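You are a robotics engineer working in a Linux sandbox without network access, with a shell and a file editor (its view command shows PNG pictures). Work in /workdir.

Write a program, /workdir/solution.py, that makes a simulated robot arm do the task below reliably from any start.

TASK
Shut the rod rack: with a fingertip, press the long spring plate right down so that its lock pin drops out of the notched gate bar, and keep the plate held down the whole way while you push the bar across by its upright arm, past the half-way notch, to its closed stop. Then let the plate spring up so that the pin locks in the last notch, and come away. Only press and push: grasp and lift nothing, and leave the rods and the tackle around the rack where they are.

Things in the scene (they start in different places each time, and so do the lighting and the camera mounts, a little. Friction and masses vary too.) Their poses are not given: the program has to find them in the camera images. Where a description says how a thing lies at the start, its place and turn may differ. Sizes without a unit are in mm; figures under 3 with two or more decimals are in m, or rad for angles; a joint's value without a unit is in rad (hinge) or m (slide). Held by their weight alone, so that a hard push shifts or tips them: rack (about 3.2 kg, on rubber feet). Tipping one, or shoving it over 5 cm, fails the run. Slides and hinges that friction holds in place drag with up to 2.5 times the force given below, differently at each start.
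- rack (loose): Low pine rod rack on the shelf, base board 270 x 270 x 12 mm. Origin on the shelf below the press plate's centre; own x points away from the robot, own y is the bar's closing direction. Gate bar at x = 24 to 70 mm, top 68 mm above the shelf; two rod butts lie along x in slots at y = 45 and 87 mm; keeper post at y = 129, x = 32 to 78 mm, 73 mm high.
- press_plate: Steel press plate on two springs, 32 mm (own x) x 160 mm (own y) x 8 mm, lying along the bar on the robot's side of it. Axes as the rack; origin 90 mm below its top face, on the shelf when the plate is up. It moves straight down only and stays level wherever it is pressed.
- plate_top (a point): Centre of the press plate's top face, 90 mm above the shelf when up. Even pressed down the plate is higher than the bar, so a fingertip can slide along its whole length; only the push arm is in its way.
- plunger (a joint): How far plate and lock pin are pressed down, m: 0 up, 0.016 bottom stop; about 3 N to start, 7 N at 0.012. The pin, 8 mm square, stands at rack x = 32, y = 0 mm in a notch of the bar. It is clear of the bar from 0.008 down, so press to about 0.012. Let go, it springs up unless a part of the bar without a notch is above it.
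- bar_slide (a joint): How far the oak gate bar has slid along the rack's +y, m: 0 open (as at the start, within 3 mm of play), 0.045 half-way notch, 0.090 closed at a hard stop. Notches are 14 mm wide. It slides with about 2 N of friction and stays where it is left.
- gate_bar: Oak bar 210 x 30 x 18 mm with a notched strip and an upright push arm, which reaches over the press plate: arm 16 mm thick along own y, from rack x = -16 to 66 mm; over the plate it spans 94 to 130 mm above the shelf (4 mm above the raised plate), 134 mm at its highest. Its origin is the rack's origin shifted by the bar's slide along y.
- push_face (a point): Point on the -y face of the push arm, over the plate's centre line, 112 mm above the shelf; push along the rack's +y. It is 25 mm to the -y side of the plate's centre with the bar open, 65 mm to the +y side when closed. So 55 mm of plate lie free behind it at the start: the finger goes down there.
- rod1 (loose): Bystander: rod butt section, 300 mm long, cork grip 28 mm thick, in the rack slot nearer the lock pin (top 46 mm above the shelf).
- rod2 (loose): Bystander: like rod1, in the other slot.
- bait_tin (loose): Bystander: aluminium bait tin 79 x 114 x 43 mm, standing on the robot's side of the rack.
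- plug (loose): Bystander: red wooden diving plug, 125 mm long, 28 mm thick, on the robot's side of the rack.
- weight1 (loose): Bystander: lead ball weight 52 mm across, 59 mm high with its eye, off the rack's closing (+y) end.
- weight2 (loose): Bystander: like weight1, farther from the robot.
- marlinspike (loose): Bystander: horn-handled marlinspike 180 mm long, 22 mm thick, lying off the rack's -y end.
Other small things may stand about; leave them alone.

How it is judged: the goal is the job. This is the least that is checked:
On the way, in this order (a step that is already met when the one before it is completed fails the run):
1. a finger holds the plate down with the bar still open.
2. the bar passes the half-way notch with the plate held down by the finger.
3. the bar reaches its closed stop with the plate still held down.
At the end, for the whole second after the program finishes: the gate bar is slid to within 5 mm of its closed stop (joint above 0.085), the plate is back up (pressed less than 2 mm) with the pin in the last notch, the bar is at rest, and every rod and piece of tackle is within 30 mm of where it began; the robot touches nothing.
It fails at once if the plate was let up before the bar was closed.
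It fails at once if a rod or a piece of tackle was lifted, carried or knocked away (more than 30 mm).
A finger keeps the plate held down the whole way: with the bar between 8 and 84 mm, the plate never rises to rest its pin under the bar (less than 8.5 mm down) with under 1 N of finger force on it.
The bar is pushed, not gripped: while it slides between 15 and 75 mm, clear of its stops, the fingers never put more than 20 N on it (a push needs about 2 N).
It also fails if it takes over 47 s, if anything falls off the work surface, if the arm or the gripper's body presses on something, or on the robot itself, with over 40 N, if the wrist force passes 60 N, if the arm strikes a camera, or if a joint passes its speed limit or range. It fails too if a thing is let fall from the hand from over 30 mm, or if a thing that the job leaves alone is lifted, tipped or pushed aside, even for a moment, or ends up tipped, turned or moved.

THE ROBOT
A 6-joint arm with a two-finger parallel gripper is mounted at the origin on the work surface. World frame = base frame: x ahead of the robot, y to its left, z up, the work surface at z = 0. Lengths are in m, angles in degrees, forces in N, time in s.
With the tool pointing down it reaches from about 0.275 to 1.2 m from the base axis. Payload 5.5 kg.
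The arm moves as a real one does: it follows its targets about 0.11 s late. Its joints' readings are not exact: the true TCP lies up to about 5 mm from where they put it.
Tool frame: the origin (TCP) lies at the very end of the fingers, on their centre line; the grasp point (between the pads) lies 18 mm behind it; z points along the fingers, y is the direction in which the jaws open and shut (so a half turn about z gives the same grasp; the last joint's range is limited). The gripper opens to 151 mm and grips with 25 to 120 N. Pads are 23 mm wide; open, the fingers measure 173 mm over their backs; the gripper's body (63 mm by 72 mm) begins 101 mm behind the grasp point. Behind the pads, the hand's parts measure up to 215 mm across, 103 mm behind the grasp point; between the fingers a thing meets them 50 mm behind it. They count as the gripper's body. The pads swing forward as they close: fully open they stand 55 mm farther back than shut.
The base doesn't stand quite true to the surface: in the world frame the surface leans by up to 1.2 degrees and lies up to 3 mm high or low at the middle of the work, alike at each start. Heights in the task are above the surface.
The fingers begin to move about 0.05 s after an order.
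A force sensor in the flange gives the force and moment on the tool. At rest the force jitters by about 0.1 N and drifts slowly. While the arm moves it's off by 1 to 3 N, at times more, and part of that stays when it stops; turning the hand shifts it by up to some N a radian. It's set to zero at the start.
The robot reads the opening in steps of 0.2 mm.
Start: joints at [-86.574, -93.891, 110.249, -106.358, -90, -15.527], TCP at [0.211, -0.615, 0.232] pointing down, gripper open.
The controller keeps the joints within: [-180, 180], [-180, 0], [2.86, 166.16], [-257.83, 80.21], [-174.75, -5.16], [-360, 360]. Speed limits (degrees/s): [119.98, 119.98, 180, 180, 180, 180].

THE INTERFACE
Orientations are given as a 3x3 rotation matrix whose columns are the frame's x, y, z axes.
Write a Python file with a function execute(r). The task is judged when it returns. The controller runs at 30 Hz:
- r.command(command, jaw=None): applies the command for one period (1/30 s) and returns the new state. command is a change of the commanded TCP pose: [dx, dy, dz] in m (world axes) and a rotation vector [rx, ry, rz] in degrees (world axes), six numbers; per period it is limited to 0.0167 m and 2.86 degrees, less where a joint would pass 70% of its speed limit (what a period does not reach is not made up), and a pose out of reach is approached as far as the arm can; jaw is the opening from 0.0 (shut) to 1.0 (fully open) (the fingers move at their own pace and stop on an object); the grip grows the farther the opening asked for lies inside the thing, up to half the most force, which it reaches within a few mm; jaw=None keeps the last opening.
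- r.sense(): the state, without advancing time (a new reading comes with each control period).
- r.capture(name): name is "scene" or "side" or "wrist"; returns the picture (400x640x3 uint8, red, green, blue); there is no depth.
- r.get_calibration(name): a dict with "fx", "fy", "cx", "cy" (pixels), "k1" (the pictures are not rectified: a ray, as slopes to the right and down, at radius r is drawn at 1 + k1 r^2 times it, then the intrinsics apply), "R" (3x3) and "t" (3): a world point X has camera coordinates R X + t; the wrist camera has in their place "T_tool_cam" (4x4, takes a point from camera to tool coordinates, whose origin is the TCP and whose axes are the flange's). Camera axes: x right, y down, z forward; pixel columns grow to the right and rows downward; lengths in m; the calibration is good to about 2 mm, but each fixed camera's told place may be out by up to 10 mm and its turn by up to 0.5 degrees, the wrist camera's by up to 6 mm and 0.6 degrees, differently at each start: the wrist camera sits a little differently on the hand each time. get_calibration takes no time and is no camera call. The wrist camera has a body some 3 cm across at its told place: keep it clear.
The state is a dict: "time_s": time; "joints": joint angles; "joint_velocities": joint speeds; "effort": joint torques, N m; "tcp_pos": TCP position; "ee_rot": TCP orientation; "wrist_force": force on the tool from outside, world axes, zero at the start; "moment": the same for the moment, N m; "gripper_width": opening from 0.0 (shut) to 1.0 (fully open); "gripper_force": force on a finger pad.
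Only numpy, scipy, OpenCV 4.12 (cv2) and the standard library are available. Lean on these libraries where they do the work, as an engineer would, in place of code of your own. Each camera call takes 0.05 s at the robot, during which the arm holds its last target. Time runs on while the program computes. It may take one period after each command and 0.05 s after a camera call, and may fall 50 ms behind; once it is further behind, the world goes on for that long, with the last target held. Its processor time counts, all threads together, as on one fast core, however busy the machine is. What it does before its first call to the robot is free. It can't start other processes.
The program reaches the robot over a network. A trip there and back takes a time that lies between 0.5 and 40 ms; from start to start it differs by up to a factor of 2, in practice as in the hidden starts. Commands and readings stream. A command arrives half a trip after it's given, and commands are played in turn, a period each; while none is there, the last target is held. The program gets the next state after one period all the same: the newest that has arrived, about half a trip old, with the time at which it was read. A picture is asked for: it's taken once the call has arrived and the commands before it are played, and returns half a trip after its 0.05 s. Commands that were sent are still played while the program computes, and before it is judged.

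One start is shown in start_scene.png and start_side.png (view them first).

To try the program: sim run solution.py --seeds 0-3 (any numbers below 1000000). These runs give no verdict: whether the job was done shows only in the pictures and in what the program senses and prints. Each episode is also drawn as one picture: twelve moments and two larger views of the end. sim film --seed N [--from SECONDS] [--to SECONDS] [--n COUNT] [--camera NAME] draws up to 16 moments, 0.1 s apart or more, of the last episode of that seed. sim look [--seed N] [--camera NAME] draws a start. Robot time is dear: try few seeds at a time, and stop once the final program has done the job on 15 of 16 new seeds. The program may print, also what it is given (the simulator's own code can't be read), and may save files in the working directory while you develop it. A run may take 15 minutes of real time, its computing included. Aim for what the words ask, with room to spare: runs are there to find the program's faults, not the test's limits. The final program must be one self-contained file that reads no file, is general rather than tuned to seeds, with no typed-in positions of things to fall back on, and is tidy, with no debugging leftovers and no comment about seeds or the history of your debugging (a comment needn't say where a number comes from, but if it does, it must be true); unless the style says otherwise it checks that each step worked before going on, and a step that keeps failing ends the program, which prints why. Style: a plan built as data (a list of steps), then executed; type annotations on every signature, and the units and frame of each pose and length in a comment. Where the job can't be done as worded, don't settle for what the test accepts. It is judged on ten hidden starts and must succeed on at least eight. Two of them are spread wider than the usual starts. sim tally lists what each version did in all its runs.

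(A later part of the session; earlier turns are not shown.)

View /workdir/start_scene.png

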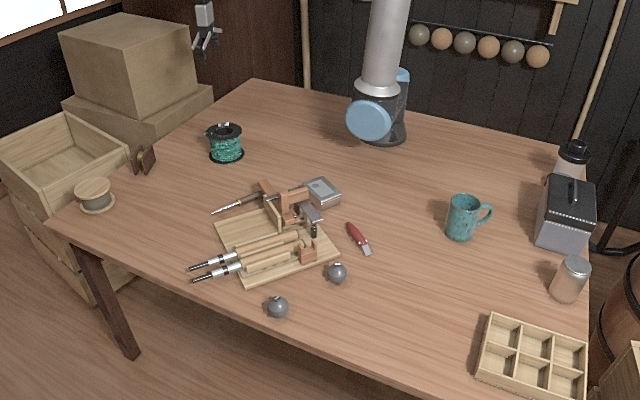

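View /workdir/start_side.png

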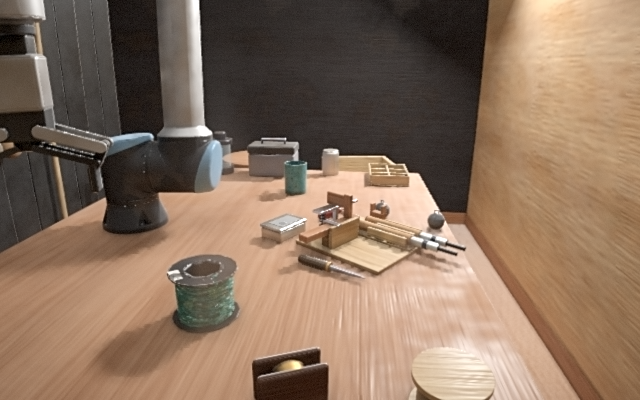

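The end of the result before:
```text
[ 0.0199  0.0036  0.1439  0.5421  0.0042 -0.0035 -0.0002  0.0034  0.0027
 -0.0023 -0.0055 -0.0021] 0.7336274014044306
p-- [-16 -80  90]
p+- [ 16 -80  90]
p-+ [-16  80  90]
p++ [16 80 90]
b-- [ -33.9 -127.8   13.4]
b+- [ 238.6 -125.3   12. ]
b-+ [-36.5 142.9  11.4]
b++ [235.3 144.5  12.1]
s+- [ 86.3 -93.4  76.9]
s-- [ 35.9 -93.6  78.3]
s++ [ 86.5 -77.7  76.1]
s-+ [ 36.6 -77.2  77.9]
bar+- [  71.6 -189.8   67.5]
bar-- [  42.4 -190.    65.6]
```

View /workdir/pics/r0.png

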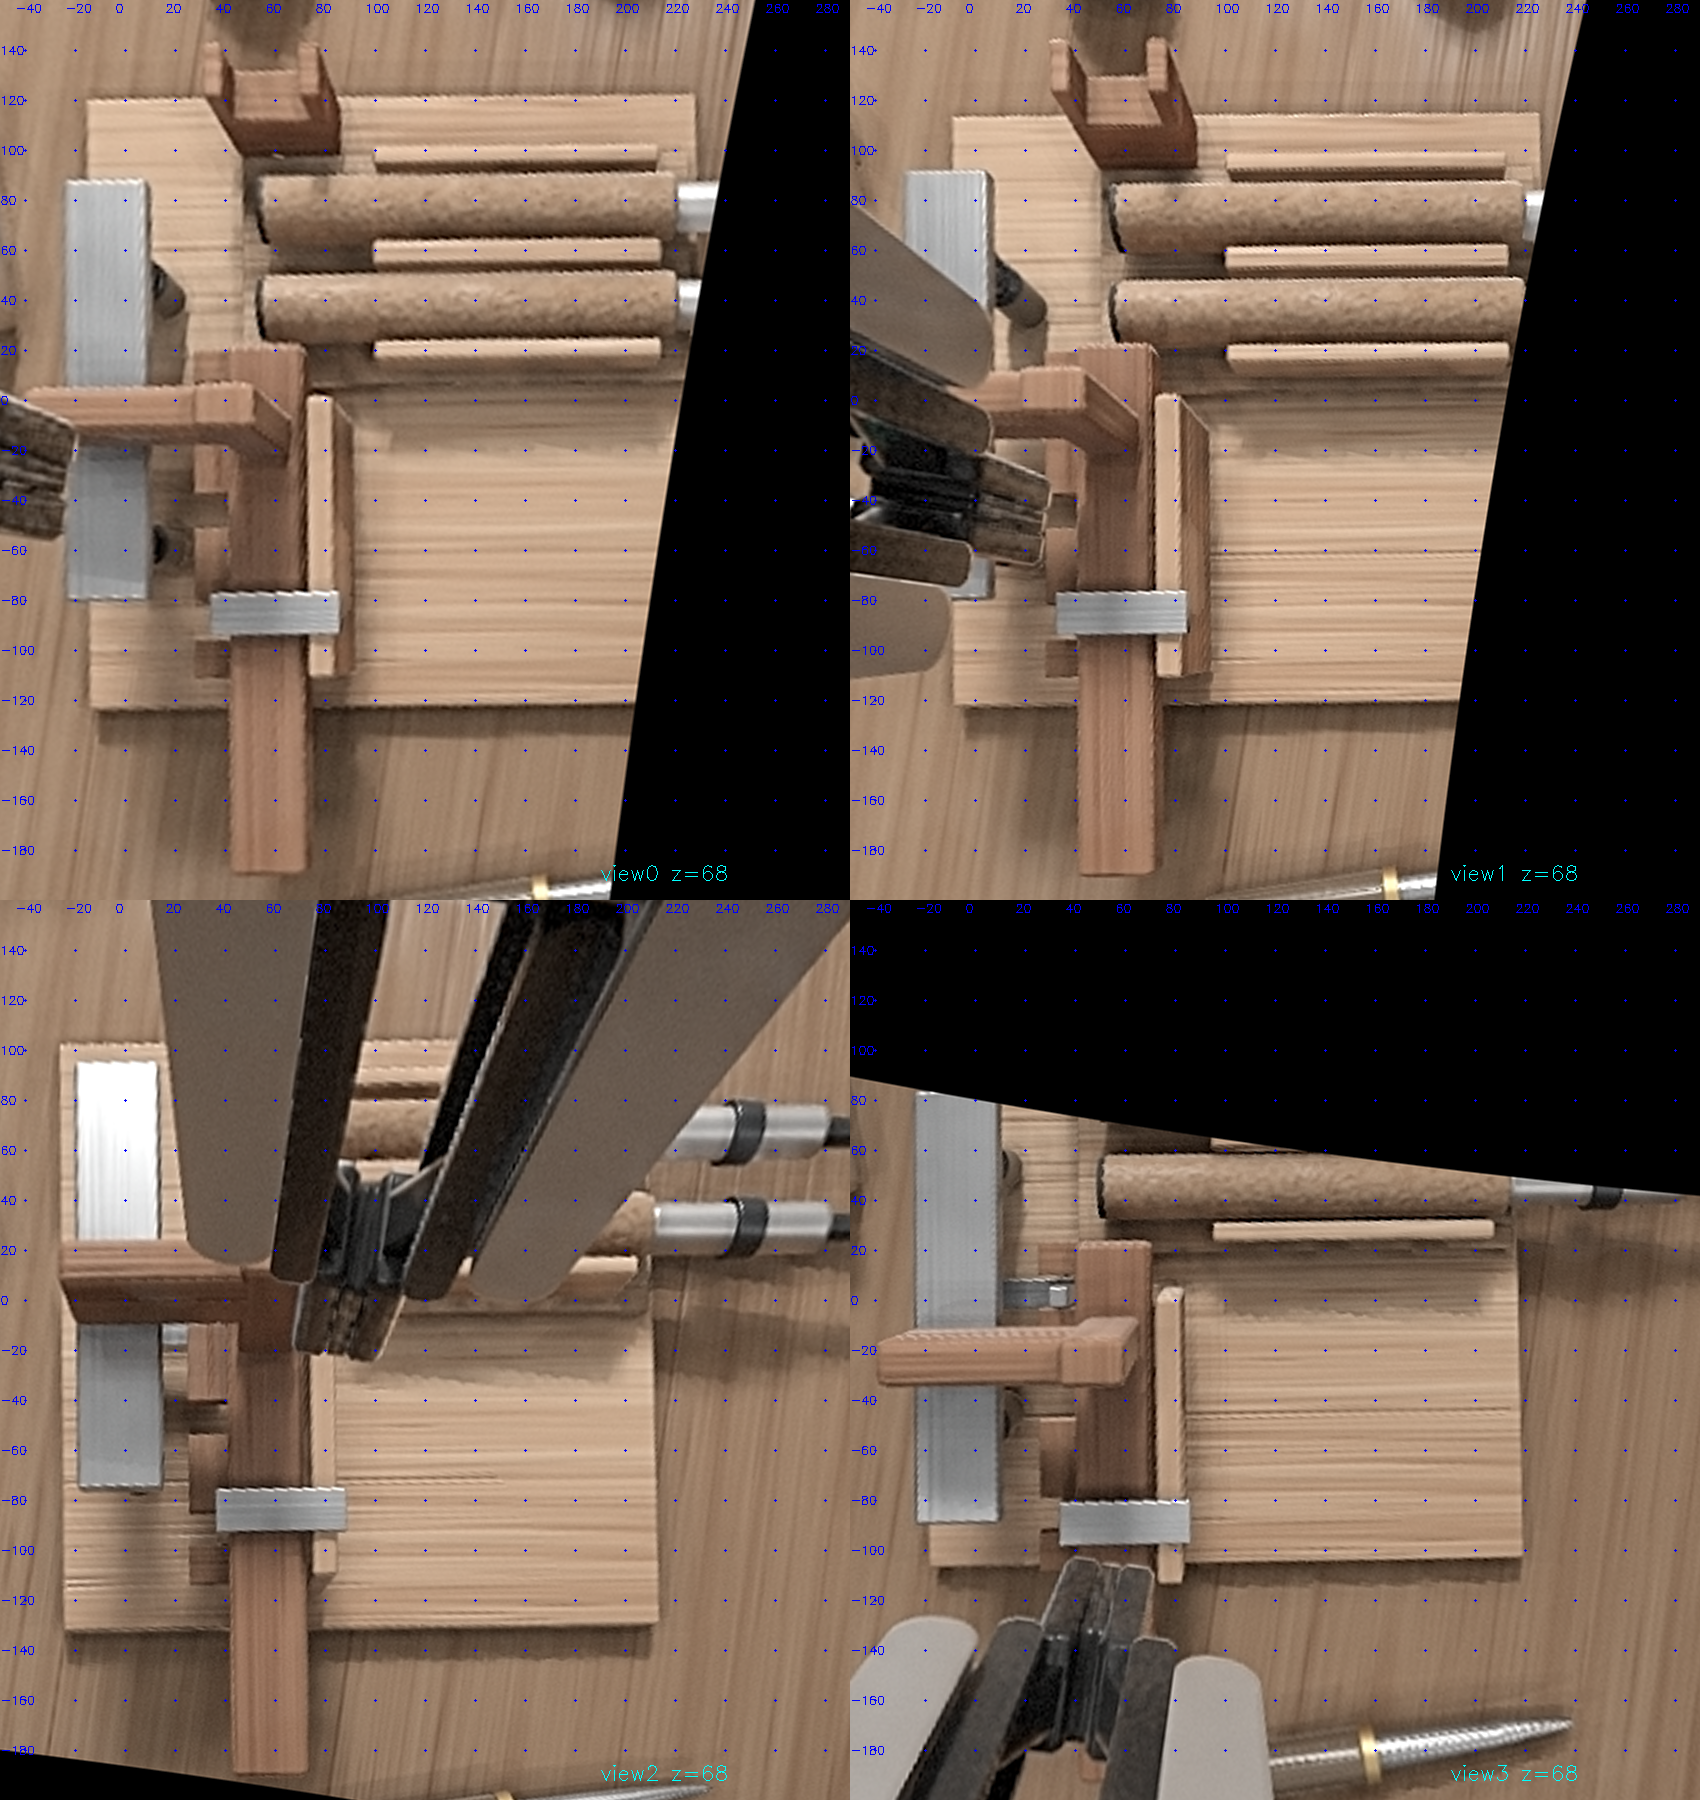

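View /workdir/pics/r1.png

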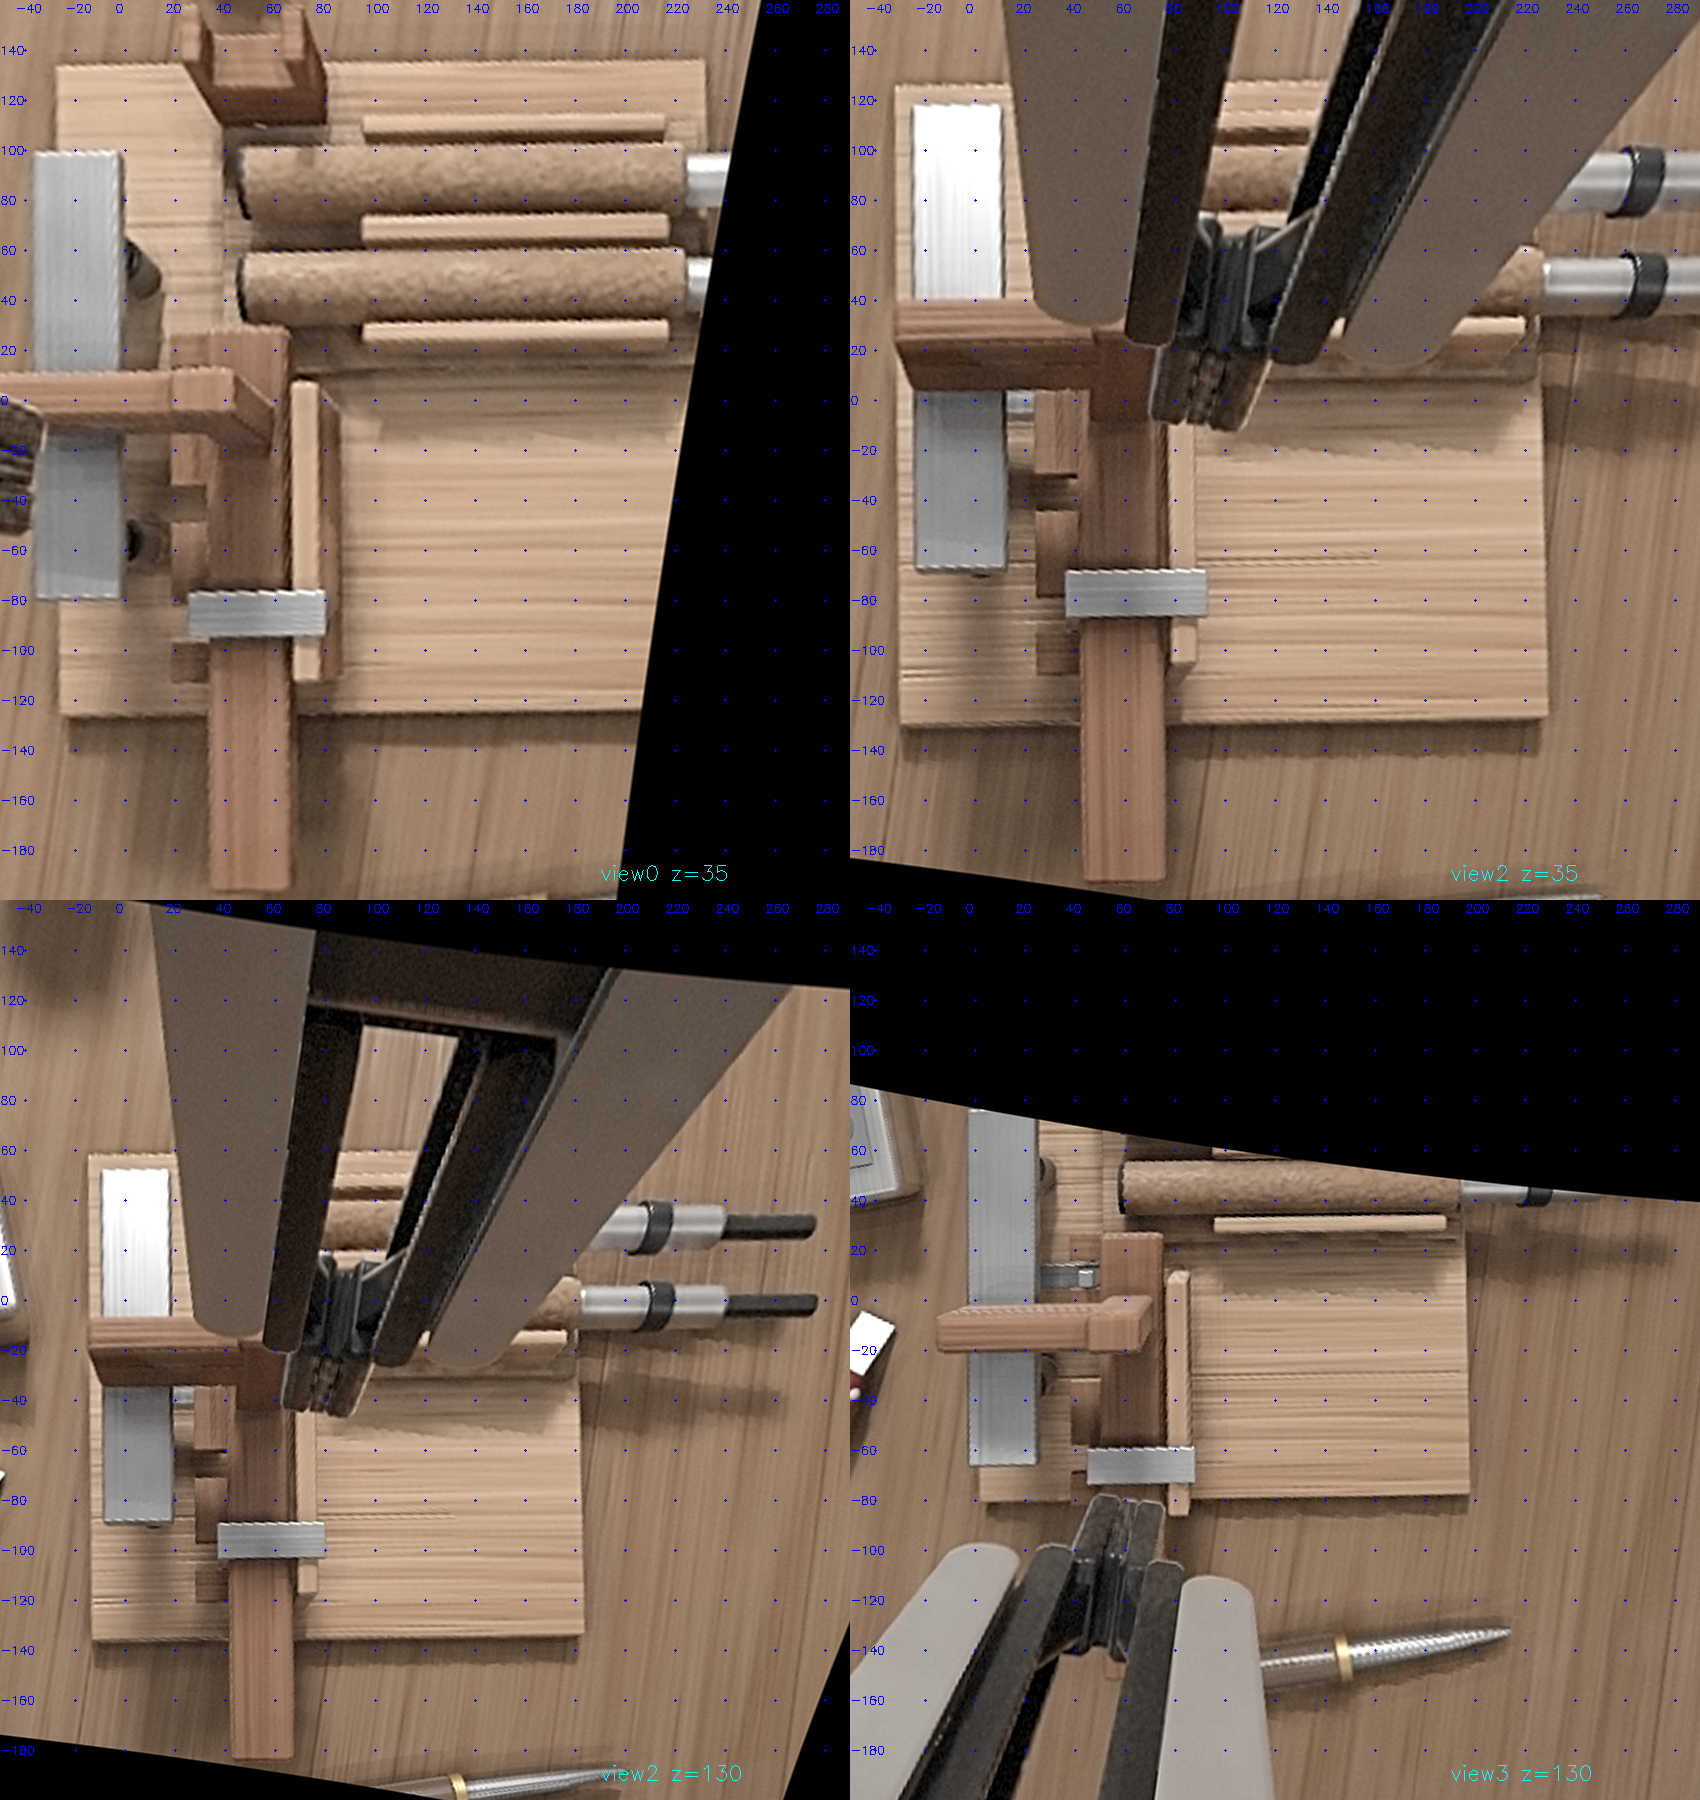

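```bash
cd /workdir; cat > solution.py <<'E'
"""Shut the rod rack: press the spring plate, push the gate bar home, let the plate up.

The scene camera finds the rack roughly. Three wrist views, a quarter turn apart, then give
its pose together with the error of the wrist camera's mount. The shut fingers feel for the
plate, press it down and slide along it, pushing the bar's arm until they feel the stop.

Units: m, s, N and rad, unless a comment or a name says otherwise.
Frames: world (robot base), rack (x away from the robot, y the closing direction, z up, origin
on the shelf below the plate's centre), tool (origin at the TCP) and camera.
A pose is a 4x4 matrix that takes points from the posed frame to the frame named beside it.
"""
from __future__ import annotations

from collections.abc import Callable
from dataclasses import dataclass, field
from functools import partial
from typing import Any, NamedTuple

import cv2
import numpy as np
from scipy.ndimage import gaussian_filter1d
from scipy.optimize import least_squares
from scipy.spatial.transform import Rotation

Array = np.ndarray

PERIOD = 1 / 30                     # s
OPEN, SHUT = 1.0, 0.0               # jaw orders

# Rack dimensions: m, rack frame.
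PLATE_TOP_Z = 0.090
PUSH_FACE_Y = -0.025                # with the bar open
PUSH_ARM_BOTTOM_Z = 0.094
BAR_TRAVEL = 0.090

# Looking.
SEARCH_CENTRE = (0.65, 0.0)         # m, world x and y: middle of the area searched
SEARCH_REACH = 0.40                 # m, either way along world x and y
VIEW_POINT = (0.020, 0.0, 0.240)    # m, rack frame: TCP for the wrist views
VIEW_TURNS_DEG = (-90.0, 0.0, 90.0)  # tool x about rack z, from rack x
CLEAR_ROWS = 232                    # px: the open fingers stay below this row of a wrist picture
MIN_MATCH = 0.25                    # least correlation that counts as the rack

# Pressing and pushing.
LEAN_DEG = 10.0                     # hand leans to rack -y, so that only the fingers meet the arm
FINGER_HALF_WIDTH = 0.0115          # m, along tool x
PRESS_Y = -0.053                    # m, rack frame: middle of the free end of the plate
HOVER_Z = 0.104                     # m, rack frame: the feeling for the plate starts here
CLEAR_Z = 0.170                     # m, rack frame: fingers are above the whole rack
PRESS_DEPTH = 0.0128                # m, along rack -z from the first touch
BACK_OFF = 0.012                    # m, along rack -y, clear of the arm before rising
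STOP_TOLERANCE = 0.006              # m, along rack y: felt stop against the predicted one
TOUCH_FORCE = 1.8                   # N: the plate is touched
HELD_FORCE = (5.0, 12.0)            # N: the plate is down, and not jammed on its stop
STOP_FORCE = 5.0                    # N above the sliding drag: the bar is on its stop
JAM_FORCE = 22.0                    # N along rack y: something blocks the bar


class StepFailed(Exception):
    """A step did not have the effect it should have had."""


def require(condition: bool, reason: str) -> None:
    if not condition:
        raise StepFailed(reason)


# ------------------------------------------------------------------------------- geometry

def make_pose(rotvec: Any, position: Any) -> Array:
    """Pose from a rotation vector (rad) and a position (m), both in the parent frame."""
    pose = np.eye(4)
    pose[:3, :3] = Rotation.from_rotvec(rotvec).as_matrix()
    pose[:3, 3] = position
    return pose


def transform(pose: Array, points: Array) -> Array:
    """Points (m) of the posed frame, in its parent frame."""
    return points @ pose[:3, :3].T + pose[:3, 3]


def hand_pose(point: Any, turn_deg: float, lean_deg: float = 0.0) -> Array:
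    """Tool pose in the rack frame: TCP at `point` (m), pointing down, leaning to rack -y."""
    turn = Rotation.from_euler("xzx", [180.0, turn_deg, lean_deg], degrees=True)
    return make_pose(turn.as_rotvec(), point)


# ----------------------------------------------------------------------------- rack model

# Look of each material beside the shelf: (warmth, redness, brightness), see `colour_features`.
SHELF, PINE, OAK = (0.0, 0.0, 0.0), (0.0, -0.1, 0.4), (0.15, 0.35, -0.1)
STEEL, CORK, BLACK = (-0.55, -0.45, 0.1), (0.05, 0.05, 0.0), (-0.45, -0.4, -0.9)


class Part(NamedTuple):
    """A box of the rack; its extents are in mm, rack frame, with the bar open."""
    x: tuple[float, float]
    y: tuple[float, float]
    z: tuple[float, float]
    look: tuple[float, float, float]
    slides: bool = False            # moves with the bar
    crisp: bool = False             # its outline is used in the fine fit


PARTS = (
    Part((-35, 235), (-125, 145), (0, 12), PINE, crisp=True),                # base board
    Part((-16, 16), (-80, 80), (82, 90), STEEL, crisp=True),                 # press plate
    Part((34, 84), (-94, -78), (73, 77), STEEL, crisp=True),                 # strap over the bar
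    Part((72, 82), (-110, 2), (12, 73), PINE),                               # guide wall
    Part((32, 78), (120, 138), (12, 62), OAK),                               # keeper post
    Part((40, 70), (-190, 20), (50, 68), OAK, slides=True, crisp=True),      # gate bar
    Part((24, 40), (-112, 20), (60, 66), OAK, slides=True),                  # notched strip
    Part((-16, 44), (-25, -9), (94, 130), OAK, slides=True, crisp=True),     # push arm
    Part((44, 66), (-26, -8), (68, 134), OAK, slides=True),                  # post of the arm
    *(Part((95, 215), (y - 4, y + 4), (12, 42), PINE) for y in (24, 66, 108)),   # slot walls
    *(Part(x, (y - r, y + r), (32 - r, 32 + r), look) for y in (45, 87)          # rods
      for x, r, look in (((48, 225), 13, CORK), ((225, 300), 10, STEEL), ((300, 348), 5, BLACK))),
)
LOOKS = np.array([part.look for part in PARTS] + [SHELF], np.float32)


def part_bounds(slide: float) -> Array:
    """Extents (part, axis, low/high) in m, rack frame, with the bar slid by `slide` m."""
    bounds = np.array([part[:3] for part in PARTS]) / 1000
    bounds[[part.slides for part in PARTS], 1] += slide
    return bounds


def cast_rays(eye: Array, points: Array, slide: float) -> tuple[Array, Array]:
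    """First part met from `eye` towards each point (m, rack frame), and where (1 = at the point).

    A ray that meets no part gets the index of the shelf in LOOKS.
    """
    inverse = (1 / (points - eye + 1e-12)).T[:, None, :].astype(np.float32)
    low, high = (part_bounds(slide) - eye[:, None]).T[..., None].astype(np.float32) * inverse
    enter, leave = np.minimum(low, high).max(axis=0), np.maximum(low, high).min(axis=0)
    enter[enter > leave] = np.inf
    share = enter.min(axis=0)
    return np.where(np.isfinite(share), enter.argmin(axis=0), len(PARTS)), share


class Outline(NamedTuple):
    """Short pieces of the rack's edges: m, rack frame, with the bar open."""
    centres: Array
    tangents: Array
    slides: Array                   # 1 where the piece moves with the bar

    def at(self, slide: float) -> Array:
        return self.centres + np.outer(self.slides, [0.0, slide, 0.0])

    def select(self, keep: Array) -> Outline:
        return Outline(*(values[keep] for values in self))


def visible_outline(eye: Array, slide: float) -> Outline:
    """The level silhouette edges of the crisp parts, as seen from `eye` (m, rack frame)."""
    spacing, inset = 0.006, 0.005   # m: between pieces, and from the corners
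    pieces = []
    for part, box, moved in zip(PARTS, part_bounds(0.0), part_bounds(slide)):
        if not part.crisp:
            continue
        for across, side in ((0, 0), (0, 1), (1, 0), (1, 1)):
            along = 1 - across
            faces_eye = (eye[across] > moved[across, side]) == bool(side)
            if faces_eye and part.look != STEEL:
                continue            # the lower edges of wooden parts are lost in their shadows
            for place in np.arange(box[along, 0] + inset, box[along, 1] - inset + 1e-6, spacing):
                centre = np.full(3, box[2, 0 if faces_eye else 1])
                centre[across], centre[along] = box[across, side], place
                pieces.append((centre, np.eye(3)[along], float(part.slides)))
    outline = Outline(*map(np.array, zip(*pieces)))
    return outline.select(cast_rays(eye, outline.at(slide), slide)[1] > 0.995)


# --------------------------------------------------------------------------------- vision

def colour_features(picture: Array) -> Array:
    """Warmth, redness and brightness as log ratios, less their medians over the picture."""
    red, green, blue = cv2.split(np.log(picture.astype(np.float32) + 12.0))
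    features = cv2.merge([red - blue, 2.0 * (red - green), green])
    return features - np.median(features[::4, ::4], axis=(0, 1))


@dataclass
class View:
    """One picture, with what is told about the camera that took it."""
    features: Array
    calibration: dict[str, Any]
    camera: Array                   # pose of the camera, world frame

    def project(self, points: Array, mount: Array | None = None) -> Array:
        """Pixels of world points (m); `mount` is the true camera's pose in the told one's frame."""
        camera = self.camera if mount is None else self.camera @ mount
        local = transform(np.linalg.inv(camera), points)
        slopes = np.clip(local[..., :2] / local[..., 2:], -1.2, 1.2)
        lens = self.calibration
        slopes = slopes * (1 + lens["k1"] * np.sum(slopes ** 2, axis=-1, keepdims=True))
        return slopes * [lens["fx"], lens["fy"]] + [lens["cx"], lens["cy"]]

    def sample(self, pixels: Array) -> Array:
        return cv2.remap(self.features, pixels.astype(np.float32), None, cv2.INTER_LINEAR)

    def contains(self, pixels: Array) -> Array:
        rows, columns = self.features.shape[:2]
        return np.all((pixels >= 1) & (pixels <= [columns - 2, rows - 2]), axis=-1)


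def match_rack(view: View, guess: Array, reach: float, turn_range_deg: float,
               turn_step_deg: float, cell: float) -> tuple[Array, float]:
    """Best rack pose (world frame) within `reach` m of `guess`, and its correlation.

    The picture and a drawing of the model are compared on a level plane, in cells of `cell` m.
    """
    plane_z, middle = 0.05, np.array([0.09, 0.0, 0.0])      # m, rack frame
    half, margin = round(0.24 / cell), round(reach / cell)  # cells

    def plane(count: int) -> Array:
        """Cell centres around the middle of the rack: m, world frame."""
        ticks = np.arange(-count, count + 1) * cell
        x, y = np.meshgrid(ticks, ticks)
        return np.dstack([x, y, np.full_like(x, plane_z)]) + transform(guess, middle)

    pixels = view.project(plane(half + margin))
    seen = view.sample(pixels) * view.contains(pixels)[..., None]
    seen = np.clip(seen - cv2.GaussianBlur(seen, (0, 0), 0.04 / cell), -0.6, 0.6)
    seen[..., 2] *= 0.4             # brightness is the feature that shadows disturb most
    cells = plane(half)
    in_picture = view.contains(view.project(cells))
    best, best_score = guess, -1.0
    for turn in np.radians(np.arange(-turn_range_deg, turn_range_deg + 1e-6, turn_step_deg)):
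        pose = guess @ make_pose([0, 0, turn], middle) @ make_pose([0, 0, 0], -middle)
        to_rack = np.linalg.inv(pose)
        eye = transform(to_rack, view.camera[:3, 3])
        drawing = np.zeros(cells.shape, np.float32)
        drawing[in_picture] = LOOKS[cast_rays(eye, transform(to_rack, cells[in_picture]), 0.0)[0]]
        drawing = cv2.GaussianBlur(drawing, (0, 0), 0.7) - cv2.GaussianBlur(drawing, (0, 0), 0.04 / cell)
        drawing[..., 2] *= 0.4
        _, score, _, place = cv2.minMaxLoc(cv2.matchTemplate(seen, drawing, cv2.TM_CCOEFF_NORMED))
        if score > best_score:
            pose[:2, 3] += (np.array(place) - margin) * cell
            best, best_score = pose, score
    return best, best_score


class Edges(NamedTuple):
    """Pieces of the outline, and where a picture shows them."""
    view: View
    outline: Outline
    pixels: Array
    normals: Array                  # unit vectors across the edges, in the picture

    def misfit(self, rack: Array, slide: float, mount: Array) -> Array:
        """Distances (px) from the model's edges to those found; `rack` is in the world frame."""
        drawn = self.view.project(transform(rack, self.outline.at(slide)), mount)
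        return np.sum((drawn - self.pixels) * self.normals, axis=1)


def find_edges(view: View, rack: Array, slide: float, mount: Array, reach_px: float) -> Edges:
    """The strongest colour edge within `reach_px` of each visible piece of the outline."""
    outline = visible_outline(transform(np.linalg.inv(rack), view.camera[:3, 3]), slide)
    centres = view.project(transform(rack, outline.at(slide)), mount)
    along = view.project(transform(rack, outline.at(slide) + 0.001 * outline.tangents), mount) - centres
    along /= np.linalg.norm(along, axis=1, keepdims=True)
    normals = along[:, ::-1] * [1.0, -1.0]
    offsets = np.arange(-reach_px - 2, reach_px + 2.01, 0.25)               # px
    lines = centres[:, None] + offsets[:, None] * normals[:, None]
    profiles = np.mean([view.sample(lines + k * along[:, None]) for k in range(-3, 4)], axis=0)
    slopes = gaussian_filter1d(profiles, 3.0, axis=1, order=1) * 4 * [1.0, 0.7, 0.4]
    strength = np.linalg.norm(slopes, axis=2)
    peaks = np.argmax(strength * (np.abs(offsets) <= reach_px), axis=1)
    keep = (view.contains(lines).all(axis=1) & (np.abs(offsets[peaks]) < reach_px)
            & (strength[np.arange(len(peaks)), peaks] > 0.02))
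    pixels = centres + offsets[peaks, None] * normals
    return Edges(view, outline.select(keep), pixels[keep], normals[keep])


class RackFit(NamedTuple):
    rack: Array                     # pose of the rack, world frame
    slide: float                    # m, along rack y
    mount: Array                    # pose of the true wrist camera in the told one's frame
    agreement: float                # share of the edges found that lie within 1 px of the model


def fit_rack(views: list[View], guesses: list[Array]) -> RackFit:
    """Fit rack pose, bar slide and camera mount to the views, from a rack pose (world) for each."""
    spread = np.array([0.015, 0.015, 0.1, 0.03, 0.03, 0.006,    # rack: rad, then m
                       0.002,                                   # slide: m
                       0.006, 0.006, 0.006, 0.004, 0.004, 0.004])   # mount: rad, then m

    def unpack(scaled: Array) -> tuple[Array, float, Array]:
        p = scaled * spread
        return guesses[0] @ make_pose(p[:3], p[3:6]), p[6], make_pose(p[7:10], p[10:])

    def residuals(scaled: Array, edges: list[Edges]) -> Array:
        model = unpack(scaled)
        return np.concatenate([found.misfit(*model) for found in edges] + [0.5 * scaled])

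    edges = [find_edges(view, guess, 0.0, np.eye(4), 6.0) for view, guess in zip(views, guesses)]
    require(min(len(found.pixels) for found in edges) >= 30, "a view shows too few of the rack's edges")
    scaled = least_squares(residuals, np.zeros(len(spread)), loss="soft_l1", args=(edges,), max_nfev=20).x
    for reach_px in (4.0, 2.5):
        edges = [find_edges(view, *unpack(scaled), reach_px) for view in views]
        scaled = least_squares(residuals, scaled, loss="cauchy", f_scale=0.7, args=(edges,), max_nfev=15).x
    misfit = residuals(scaled, edges)[:-len(spread)]
    return RackFit(*unpack(scaled), float(np.mean(np.abs(misfit) < 1.0)))


# ------------------------------------------------------------------------------------ arm

class Arm:
    """Straight TCP moves, force readings and pictures."""

    def __init__(self, robot: Any) -> None:
        self.robot = robot
        self.state = robot.sense()
        self.target = self.pose     # commanded tool pose, world frame
        self.jaw = OPEN
        self.force_zero = np.zeros(3)   # N, world axes

    @property
    def pose(self) -> Array:
        """Measured tool pose, world frame."""
        pose = np.eye(4)
        pose[:3, :3], pose[:3, 3] = self.state["ee_rot"], self.state["tcp_pos"]
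        return pose

    @property
    def force(self) -> Array:
        """Force on the tool since it was last zeroed: N, world axes."""
        return self.state["wrist_force"] - self.force_zero

    def step(self, shift: Array, turn: Array) -> None:
        """Change the commanded pose by `shift` (m) and `turn` (rad), world axes, in one period."""
        self.state = self.robot.command(np.r_[shift, np.degrees(turn)], jaw=self.jaw)
        self.target = make_pose(turn, self.target[:3, 3] + shift) @ np.block(
            [[self.target[:3, :3], np.zeros((3, 1))], [np.zeros((1, 3)), 1.0]])

    def rest(self, seconds: float) -> Array:
        """Hold still; returns the mean force (N, world axes) over the last third of the time."""
        forces = []
        for _ in range(round(seconds / PERIOD)):
            self.step(np.zeros(3), np.zeros(3))
            forces.append(self.force)
        return np.mean(forces[2 * len(forces) // 3:], axis=0)

    def zero_force(self) -> None:
        self.force_zero = self.force_zero + self.rest(0.4)

    def move(self, goal: Array, speed: float, stop: Callable[[], bool] | None = None,
             ramp: float = 0.2) -> bool:
        """Move to a tool pose (world frame) at up to `speed` m/s, speeding up over `ramp` s.

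        Returns True if `stop` ended the move early.
        """
        turn_speed = np.radians(70.0)   # rad/s
        shift = goal[:3, 3] - self.target[:3, 3]
        turn = Rotation.from_matrix(goal[:3, :3] @ self.target[:3, :3].T).as_rotvec()
        seconds = max(np.linalg.norm(shift) / speed, np.linalg.norm(turn) / turn_speed, PERIOD)
        shares = np.convolve(np.ones(int(np.ceil(seconds / PERIOD))), np.hanning(round(ramp / PERIOD) + 2)[1:-1])
        for share in shares / shares.sum():
            self.step(shift * share, turn * share)
            if stop is not None and stop():
                return True
        return False

    def travel(self, goal: Array, speed: float = 0.35) -> None:
        """Move through free space to a tool pose (world frame), and check the arrival."""
        self.move(goal, speed, ramp=0.5)
        self.rest(0.35)
        error = np.linalg.inv(goal) @ self.pose
        arrived = (np.linalg.norm(error[:3, 3]) < 0.002
                   and Rotation.from_matrix(error[:3, :3]).magnitude() < np.radians(1.0))
        if not arrived:
            self.rest(0.3)
            self.target = self.pose
        require(arrived, "the arm did not reach its goal")

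    def look(self, name: str) -> View:
        features = colour_features(self.robot.capture(name)[:CLEAR_ROWS if name == "wrist" else None])
        calibration = self.robot.get_calibration(name)
        if name == "wrist":
            return View(features, calibration, self.pose @ calibration["T_tool_cam"])
        world = np.eye(4)               # pose of the world, camera frame
        world[:3, :3], world[:3, 3] = calibration["R"], calibration["t"]
        return View(features, calibration, np.linalg.inv(world))


# ---------------------------------------------------------------------------------- steps

@dataclass
class Job:
    """The arm, and what the steps have found out so far."""
    arm: Arm
    rack: Array = field(default_factory=partial(np.eye, 4))     # pose, world frame
    mount: Array = field(default_factory=partial(np.eye, 4))    # see RackFit.mount
    touch_z: float = PLATE_TOP_Z    # m, rack frame: TCP when it touches the raised plate

    @property
    def tip(self) -> Array:
        """Measured TCP: m, rack frame."""
        return transform(np.linalg.inv(self.rack), self.arm.pose[:3, 3])

    @property
    def aim(self) -> Array:
        """Commanded TCP: m, rack frame."""
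        return transform(np.linalg.inv(self.rack), self.arm.target[:3, 3])

    @property
    def load(self) -> float:
        """Force that holds the fingers up: N, along rack z."""
        return float(self.arm.force @ self.rack[:3, 2])

    @property
    def drag(self) -> float:
        """Force that holds the fingers back: N, along rack -y."""
        return float(-self.arm.force @ self.rack[:3, 1])

    def work_pose(self, y: float, z: float) -> Array:
        """Tool pose (world frame) over the plate's centre line, at `y` and `z` (m, rack frame)."""
        return self.rack @ hand_pose((0.0, y, z), VIEW_TURNS_DEG[-1], LEAN_DEG)


def find_rack(job: Job) -> None:
    view = job.arm.look("scene")
    rough, _ = match_rack(view, make_pose([0, 0, 0], (*SEARCH_CENTRE, 0.0)), SEARCH_REACH, 84.0, 6.0, 0.007)
    job.rack, score = match_rack(view, rough, 0.04, 9.0, 3.0, 0.005)
    print("scene", score, job.rack[:3, 3])
    require(score > MIN_MATCH, f"nothing in the scene picture looks like the rack (match {score:.2f})")


def measure_rack(job: Job) -> None:
    views, guesses = [], []
    for turn_deg in VIEW_TURNS_DEG:
        job.arm.travel(job.rack @ hand_pose(VIEW_POINT, turn_deg))
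        view = job.arm.look("wrist")
        guess = job.rack if guesses else match_rack(view, job.rack, 0.06, 12.0, 3.0, 0.005)[0]
        job.rack, score = match_rack(view, guess, 0.03, 2.0, 1.0, 0.003)
        print("wrist", score, job.rack[:3, 3])
        require(score > MIN_MATCH, f"the wrist camera does not see the rack (match {score:.2f})")
        views.append(view)
        guesses.append(job.rack)
    fit = fit_rack(views, guesses)
    print(fit.agreement, fit.slide, fit.rack[:3, 3], Rotation.from_matrix(fit.rack[:3, :3]).as_euler("ZYX", degrees=True), fit.mount[:3, 3])
    require(fit.agreement > 0.6, f"only {fit.agreement:.0%} of the edges agree with the rack's model")
    job.rack, job.mount = fit.rack, fit.mount


def hover_over_plate(job: Job) -> None:
    arm = job.arm
    arm.jaw = SHUT
    arm.travel(job.work_pose(PRESS_Y, CLEAR_Z), 0.15)
    for _ in range(10):
        if arm.state["gripper_width"] < 0.02:
            break
        arm.rest(0.2)
    require(arm.state["gripper_width"] < 0.02, "the fingers did not shut")
    arm.zero_force()
    blocked = arm.move(job.work_pose(PRESS_Y, HOVER_Z), 0.06, lambda: job.load > 8.0, ramp=0.4)
    require(not blocked, "the fingers met something above the plate")
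    arm.rest(0.2)


def touch_plate(job: Job) -> None:
    arm = job.arm
    arm.move(job.work_pose(PRESS_Y, HOVER_Z), 0.03)
    arm.zero_force()
    touched = arm.move(job.work_pose(PRESS_Y, PLATE_TOP_Z - 0.008), 0.008, lambda: job.load > TOUCH_FORCE)
    require(touched, "the fingers did not meet the plate")
    job.touch_z = job.tip[2]
    print("touch", job.touch_z)


def press_plate(job: Job) -> None:
    arm = job.arm
    arm.move(job.work_pose(PRESS_Y, job.touch_z - PRESS_DEPTH), 0.012, lambda: job.load > HELD_FORCE[1])
    load = arm.rest(0.4) @ job.rack[:3, 2]
    print("press", load)
    require(HELD_FORCE[0] < load < HELD_FORCE[1], f"the plate pushes back with {load:.1f} N")


def push_bar(job: Job) -> None:
    arm = job.arm
    z = job.touch_z - PRESS_DEPTH
    lean = np.radians(LEAN_DEG)
    lead = FINGER_HALF_WIDTH / np.cos(lean) - (PUSH_ARM_BOTTOM_Z - z) * np.tan(lean)
    stop_y = PUSH_FACE_Y + BAR_TRAVEL - lead
    drags = []

    def jammed() -> bool:
        drags.append(job.drag)
        return job.drag > JAM_FORCE

    require(not arm.move(job.work_pose(stop_y - 0.012, z), 0.025, jammed, ramp=0.3), "the bar is blocked")
    limit = float(np.median(drags[-20:])) + STOP_FORCE
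    stopped = arm.move(job.work_pose(stop_y + STOP_TOLERANCE, z), 0.006, lambda: job.drag > limit)
    print("stop", stopped, job.tip[1] - stop_y, limit)
    require(stopped, "no stop")


def release_plate(job: Job) -> None:
    arm = job.arm
    y = job.aim[1] - BACK_OFF
    arm.move(job.work_pose(y, job.aim[2]), 0.025)
    arm.move(job.work_pose(y, job.touch_z - 0.003), 0.015)
    print("up", arm.rest(0.4))
    arm.move(job.work_pose(y, HOVER_Z), 0.02)
    print("free", arm.rest(0.4))


def come_away(job: Job) -> None:
    job.arm.travel(job.work_pose(job.aim[1], CLEAR_Z), 0.1)
    job.arm.jaw = OPEN
    job.arm.travel(job.rack @ hand_pose(VIEW_POINT, VIEW_TURNS_DEG[-1]), 0.15)
    job.arm.rest(0.5)
    job.arm.look("wrist")


class Step(NamedTuple):
    name: str
    action: Callable[[Job], None]   # raises StepFailed if its own check fails
    tries: int


PLAN = [
    Step("find the rack", find_rack, 2),
    Step("measure the rack", measure_rack, 2),
    Step("hover over the plate", hover_over_plate, 2),
    Step("touch the plate", touch_plate, 2),
    Step("press the plate", press_plate, 1),
    Step("push the bar", push_bar, 1),
    Step("release the plate", release_plate, 1),
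    Step("come away", come_away, 1),
]


def run_step(step: Step, job: Job) -> bool:
    for attempt in range(1, step.tries + 1):
        try:
            step.action(job)
            return True
        except StepFailed as reason:
            print(f"{step.name}, try {attempt} of {step.tries}: {reason}")
    return False


def execute(r: Any) -> None:
    job = Job(Arm(r))
    for step in PLAN:
        if not run_step(step, job):
            print(f"Stopped: could not {step.name}.")
            return
    print("The rack is shut and locked.")
E
cat > dev/off.py <<'E'
import sys,pickle,glob,time;sys.path.insert(0,'.')
import solution as S,numpy as np,cv2
from scipy.spatial.transform import Rotation as Ro
np.set_printoptions(precision=4,suppress=True)
def mk(x,full=False):
    n,im,c,s=x
    if n=='wrist':
        T=np.eye(4);T[:3,:3]=s['ee_rot'];T[:3,3]=s['tcp_pos']
        return S.View(S.colour_features(im[:S.CLEAR_ROWS]),c,T@c['T_tool_cam'])
    T=np.eye(4);T[:3,:3]=c['R'];T[:3,3]=c['t'];return S.View(S.colour_features(im),c,np.linalg.inv(T))
def eu(T): return np.r_[T[:3,3]*1000,Ro.from_matrix(T[:3,:3]).as_euler('ZYX',degrees=True)].round(2)
if __name__=='__main__':
  for f in sorted(glob.glob('data/survey*')):
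    d=pickle.load(open(f,'rb'));t=time.process_time();v=mk(d[0])
    a,s=S.match_rack(v,S.make_pose([0,0,0],(.65,0,0)),.4,84,6,.007);print(eu(a),s,time.process_time()-t)
    a,s=S.match_rack(v,a,.04,9,3,.005);print(eu(a),s,time.process_time()-t)
    V=[mk(x) for x in d if x[0]=='wrist'];G=[]
    for v in V:
        t=time.process_time();g,s=S.match_rack(v,a,.06,12,3,.005);g,s2=S.match_rack(v,g,.03,2,1,.003);print('  ',eu(g),s,s2,time.process_time()-t);G.append(g)
    try:
        t=time.process_time();F=S.fit_rack(V,G);print(eu(F.rack),F.slide,eu(F.mount),F.agreement,time.process_time()-t)
    except S.StepFailed as e: print(e)
E
python3 dev/off.py
```

```text
[430.4   98.19   0.    18.     0.     0.  ] 0.4676617980003357 0.4479868870000001
[436.98  93.75   0.    21.     0.     0.  ] 0.5336201190948486 0.6208379900000001
   [421.43  93.22   0.    20.     0.     0.  ] 0.43903324007987976 0.47649574279785156 0.3243311740000001
   [410.4  103.19   0.    18.     0.     0.  ] 0.4420766830444336 0.49231284856796265 0.2145583659999999
   [426.43  98.22   0.    20.     0.     0.  ] 0.15808075666427612 0.15504668653011322 0.19551670599999982
   [420.4   90.19   0.    18.     0.     0.  ] 0.5070362091064453 0.5363507866859436 0.2477311750000002
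a view shows too few of the rack's edges
[525.97  -4.71   0.    12.     0.     0.  ] 0.35359513759613037 0.43481216300000014
[530.11   4.92   0.     9.     0.     0.  ] 0.4278980493545532 0.5958441570000002
   [537.11   2.92   0.     9.     0.     0.  ] 0.5011054277420044 0.5368847250938416 0.33993759700000004
   [540.11   2.92   0.     9.     0.     0.  ] 0.38150280714035034 0.4124920666217804 0.25859181799999975
   [541.88   8.47   0.     8.     0.     0.  ] 0.5117713809013367 0.5309743881225586 0.28774025800000036
   [542.37  -1.63   0.    10.     0.     0.  ] 0.4704137444496155 0.4888542890548706 0.280762545
[542.59   1.61   0.33   9.02   0.54  -0.64] 0.0017980539833460842 [-3.87 -4.2  -0.88  0.14  0.44  0.02] 0.845437616387337 0.15791255999999976
```

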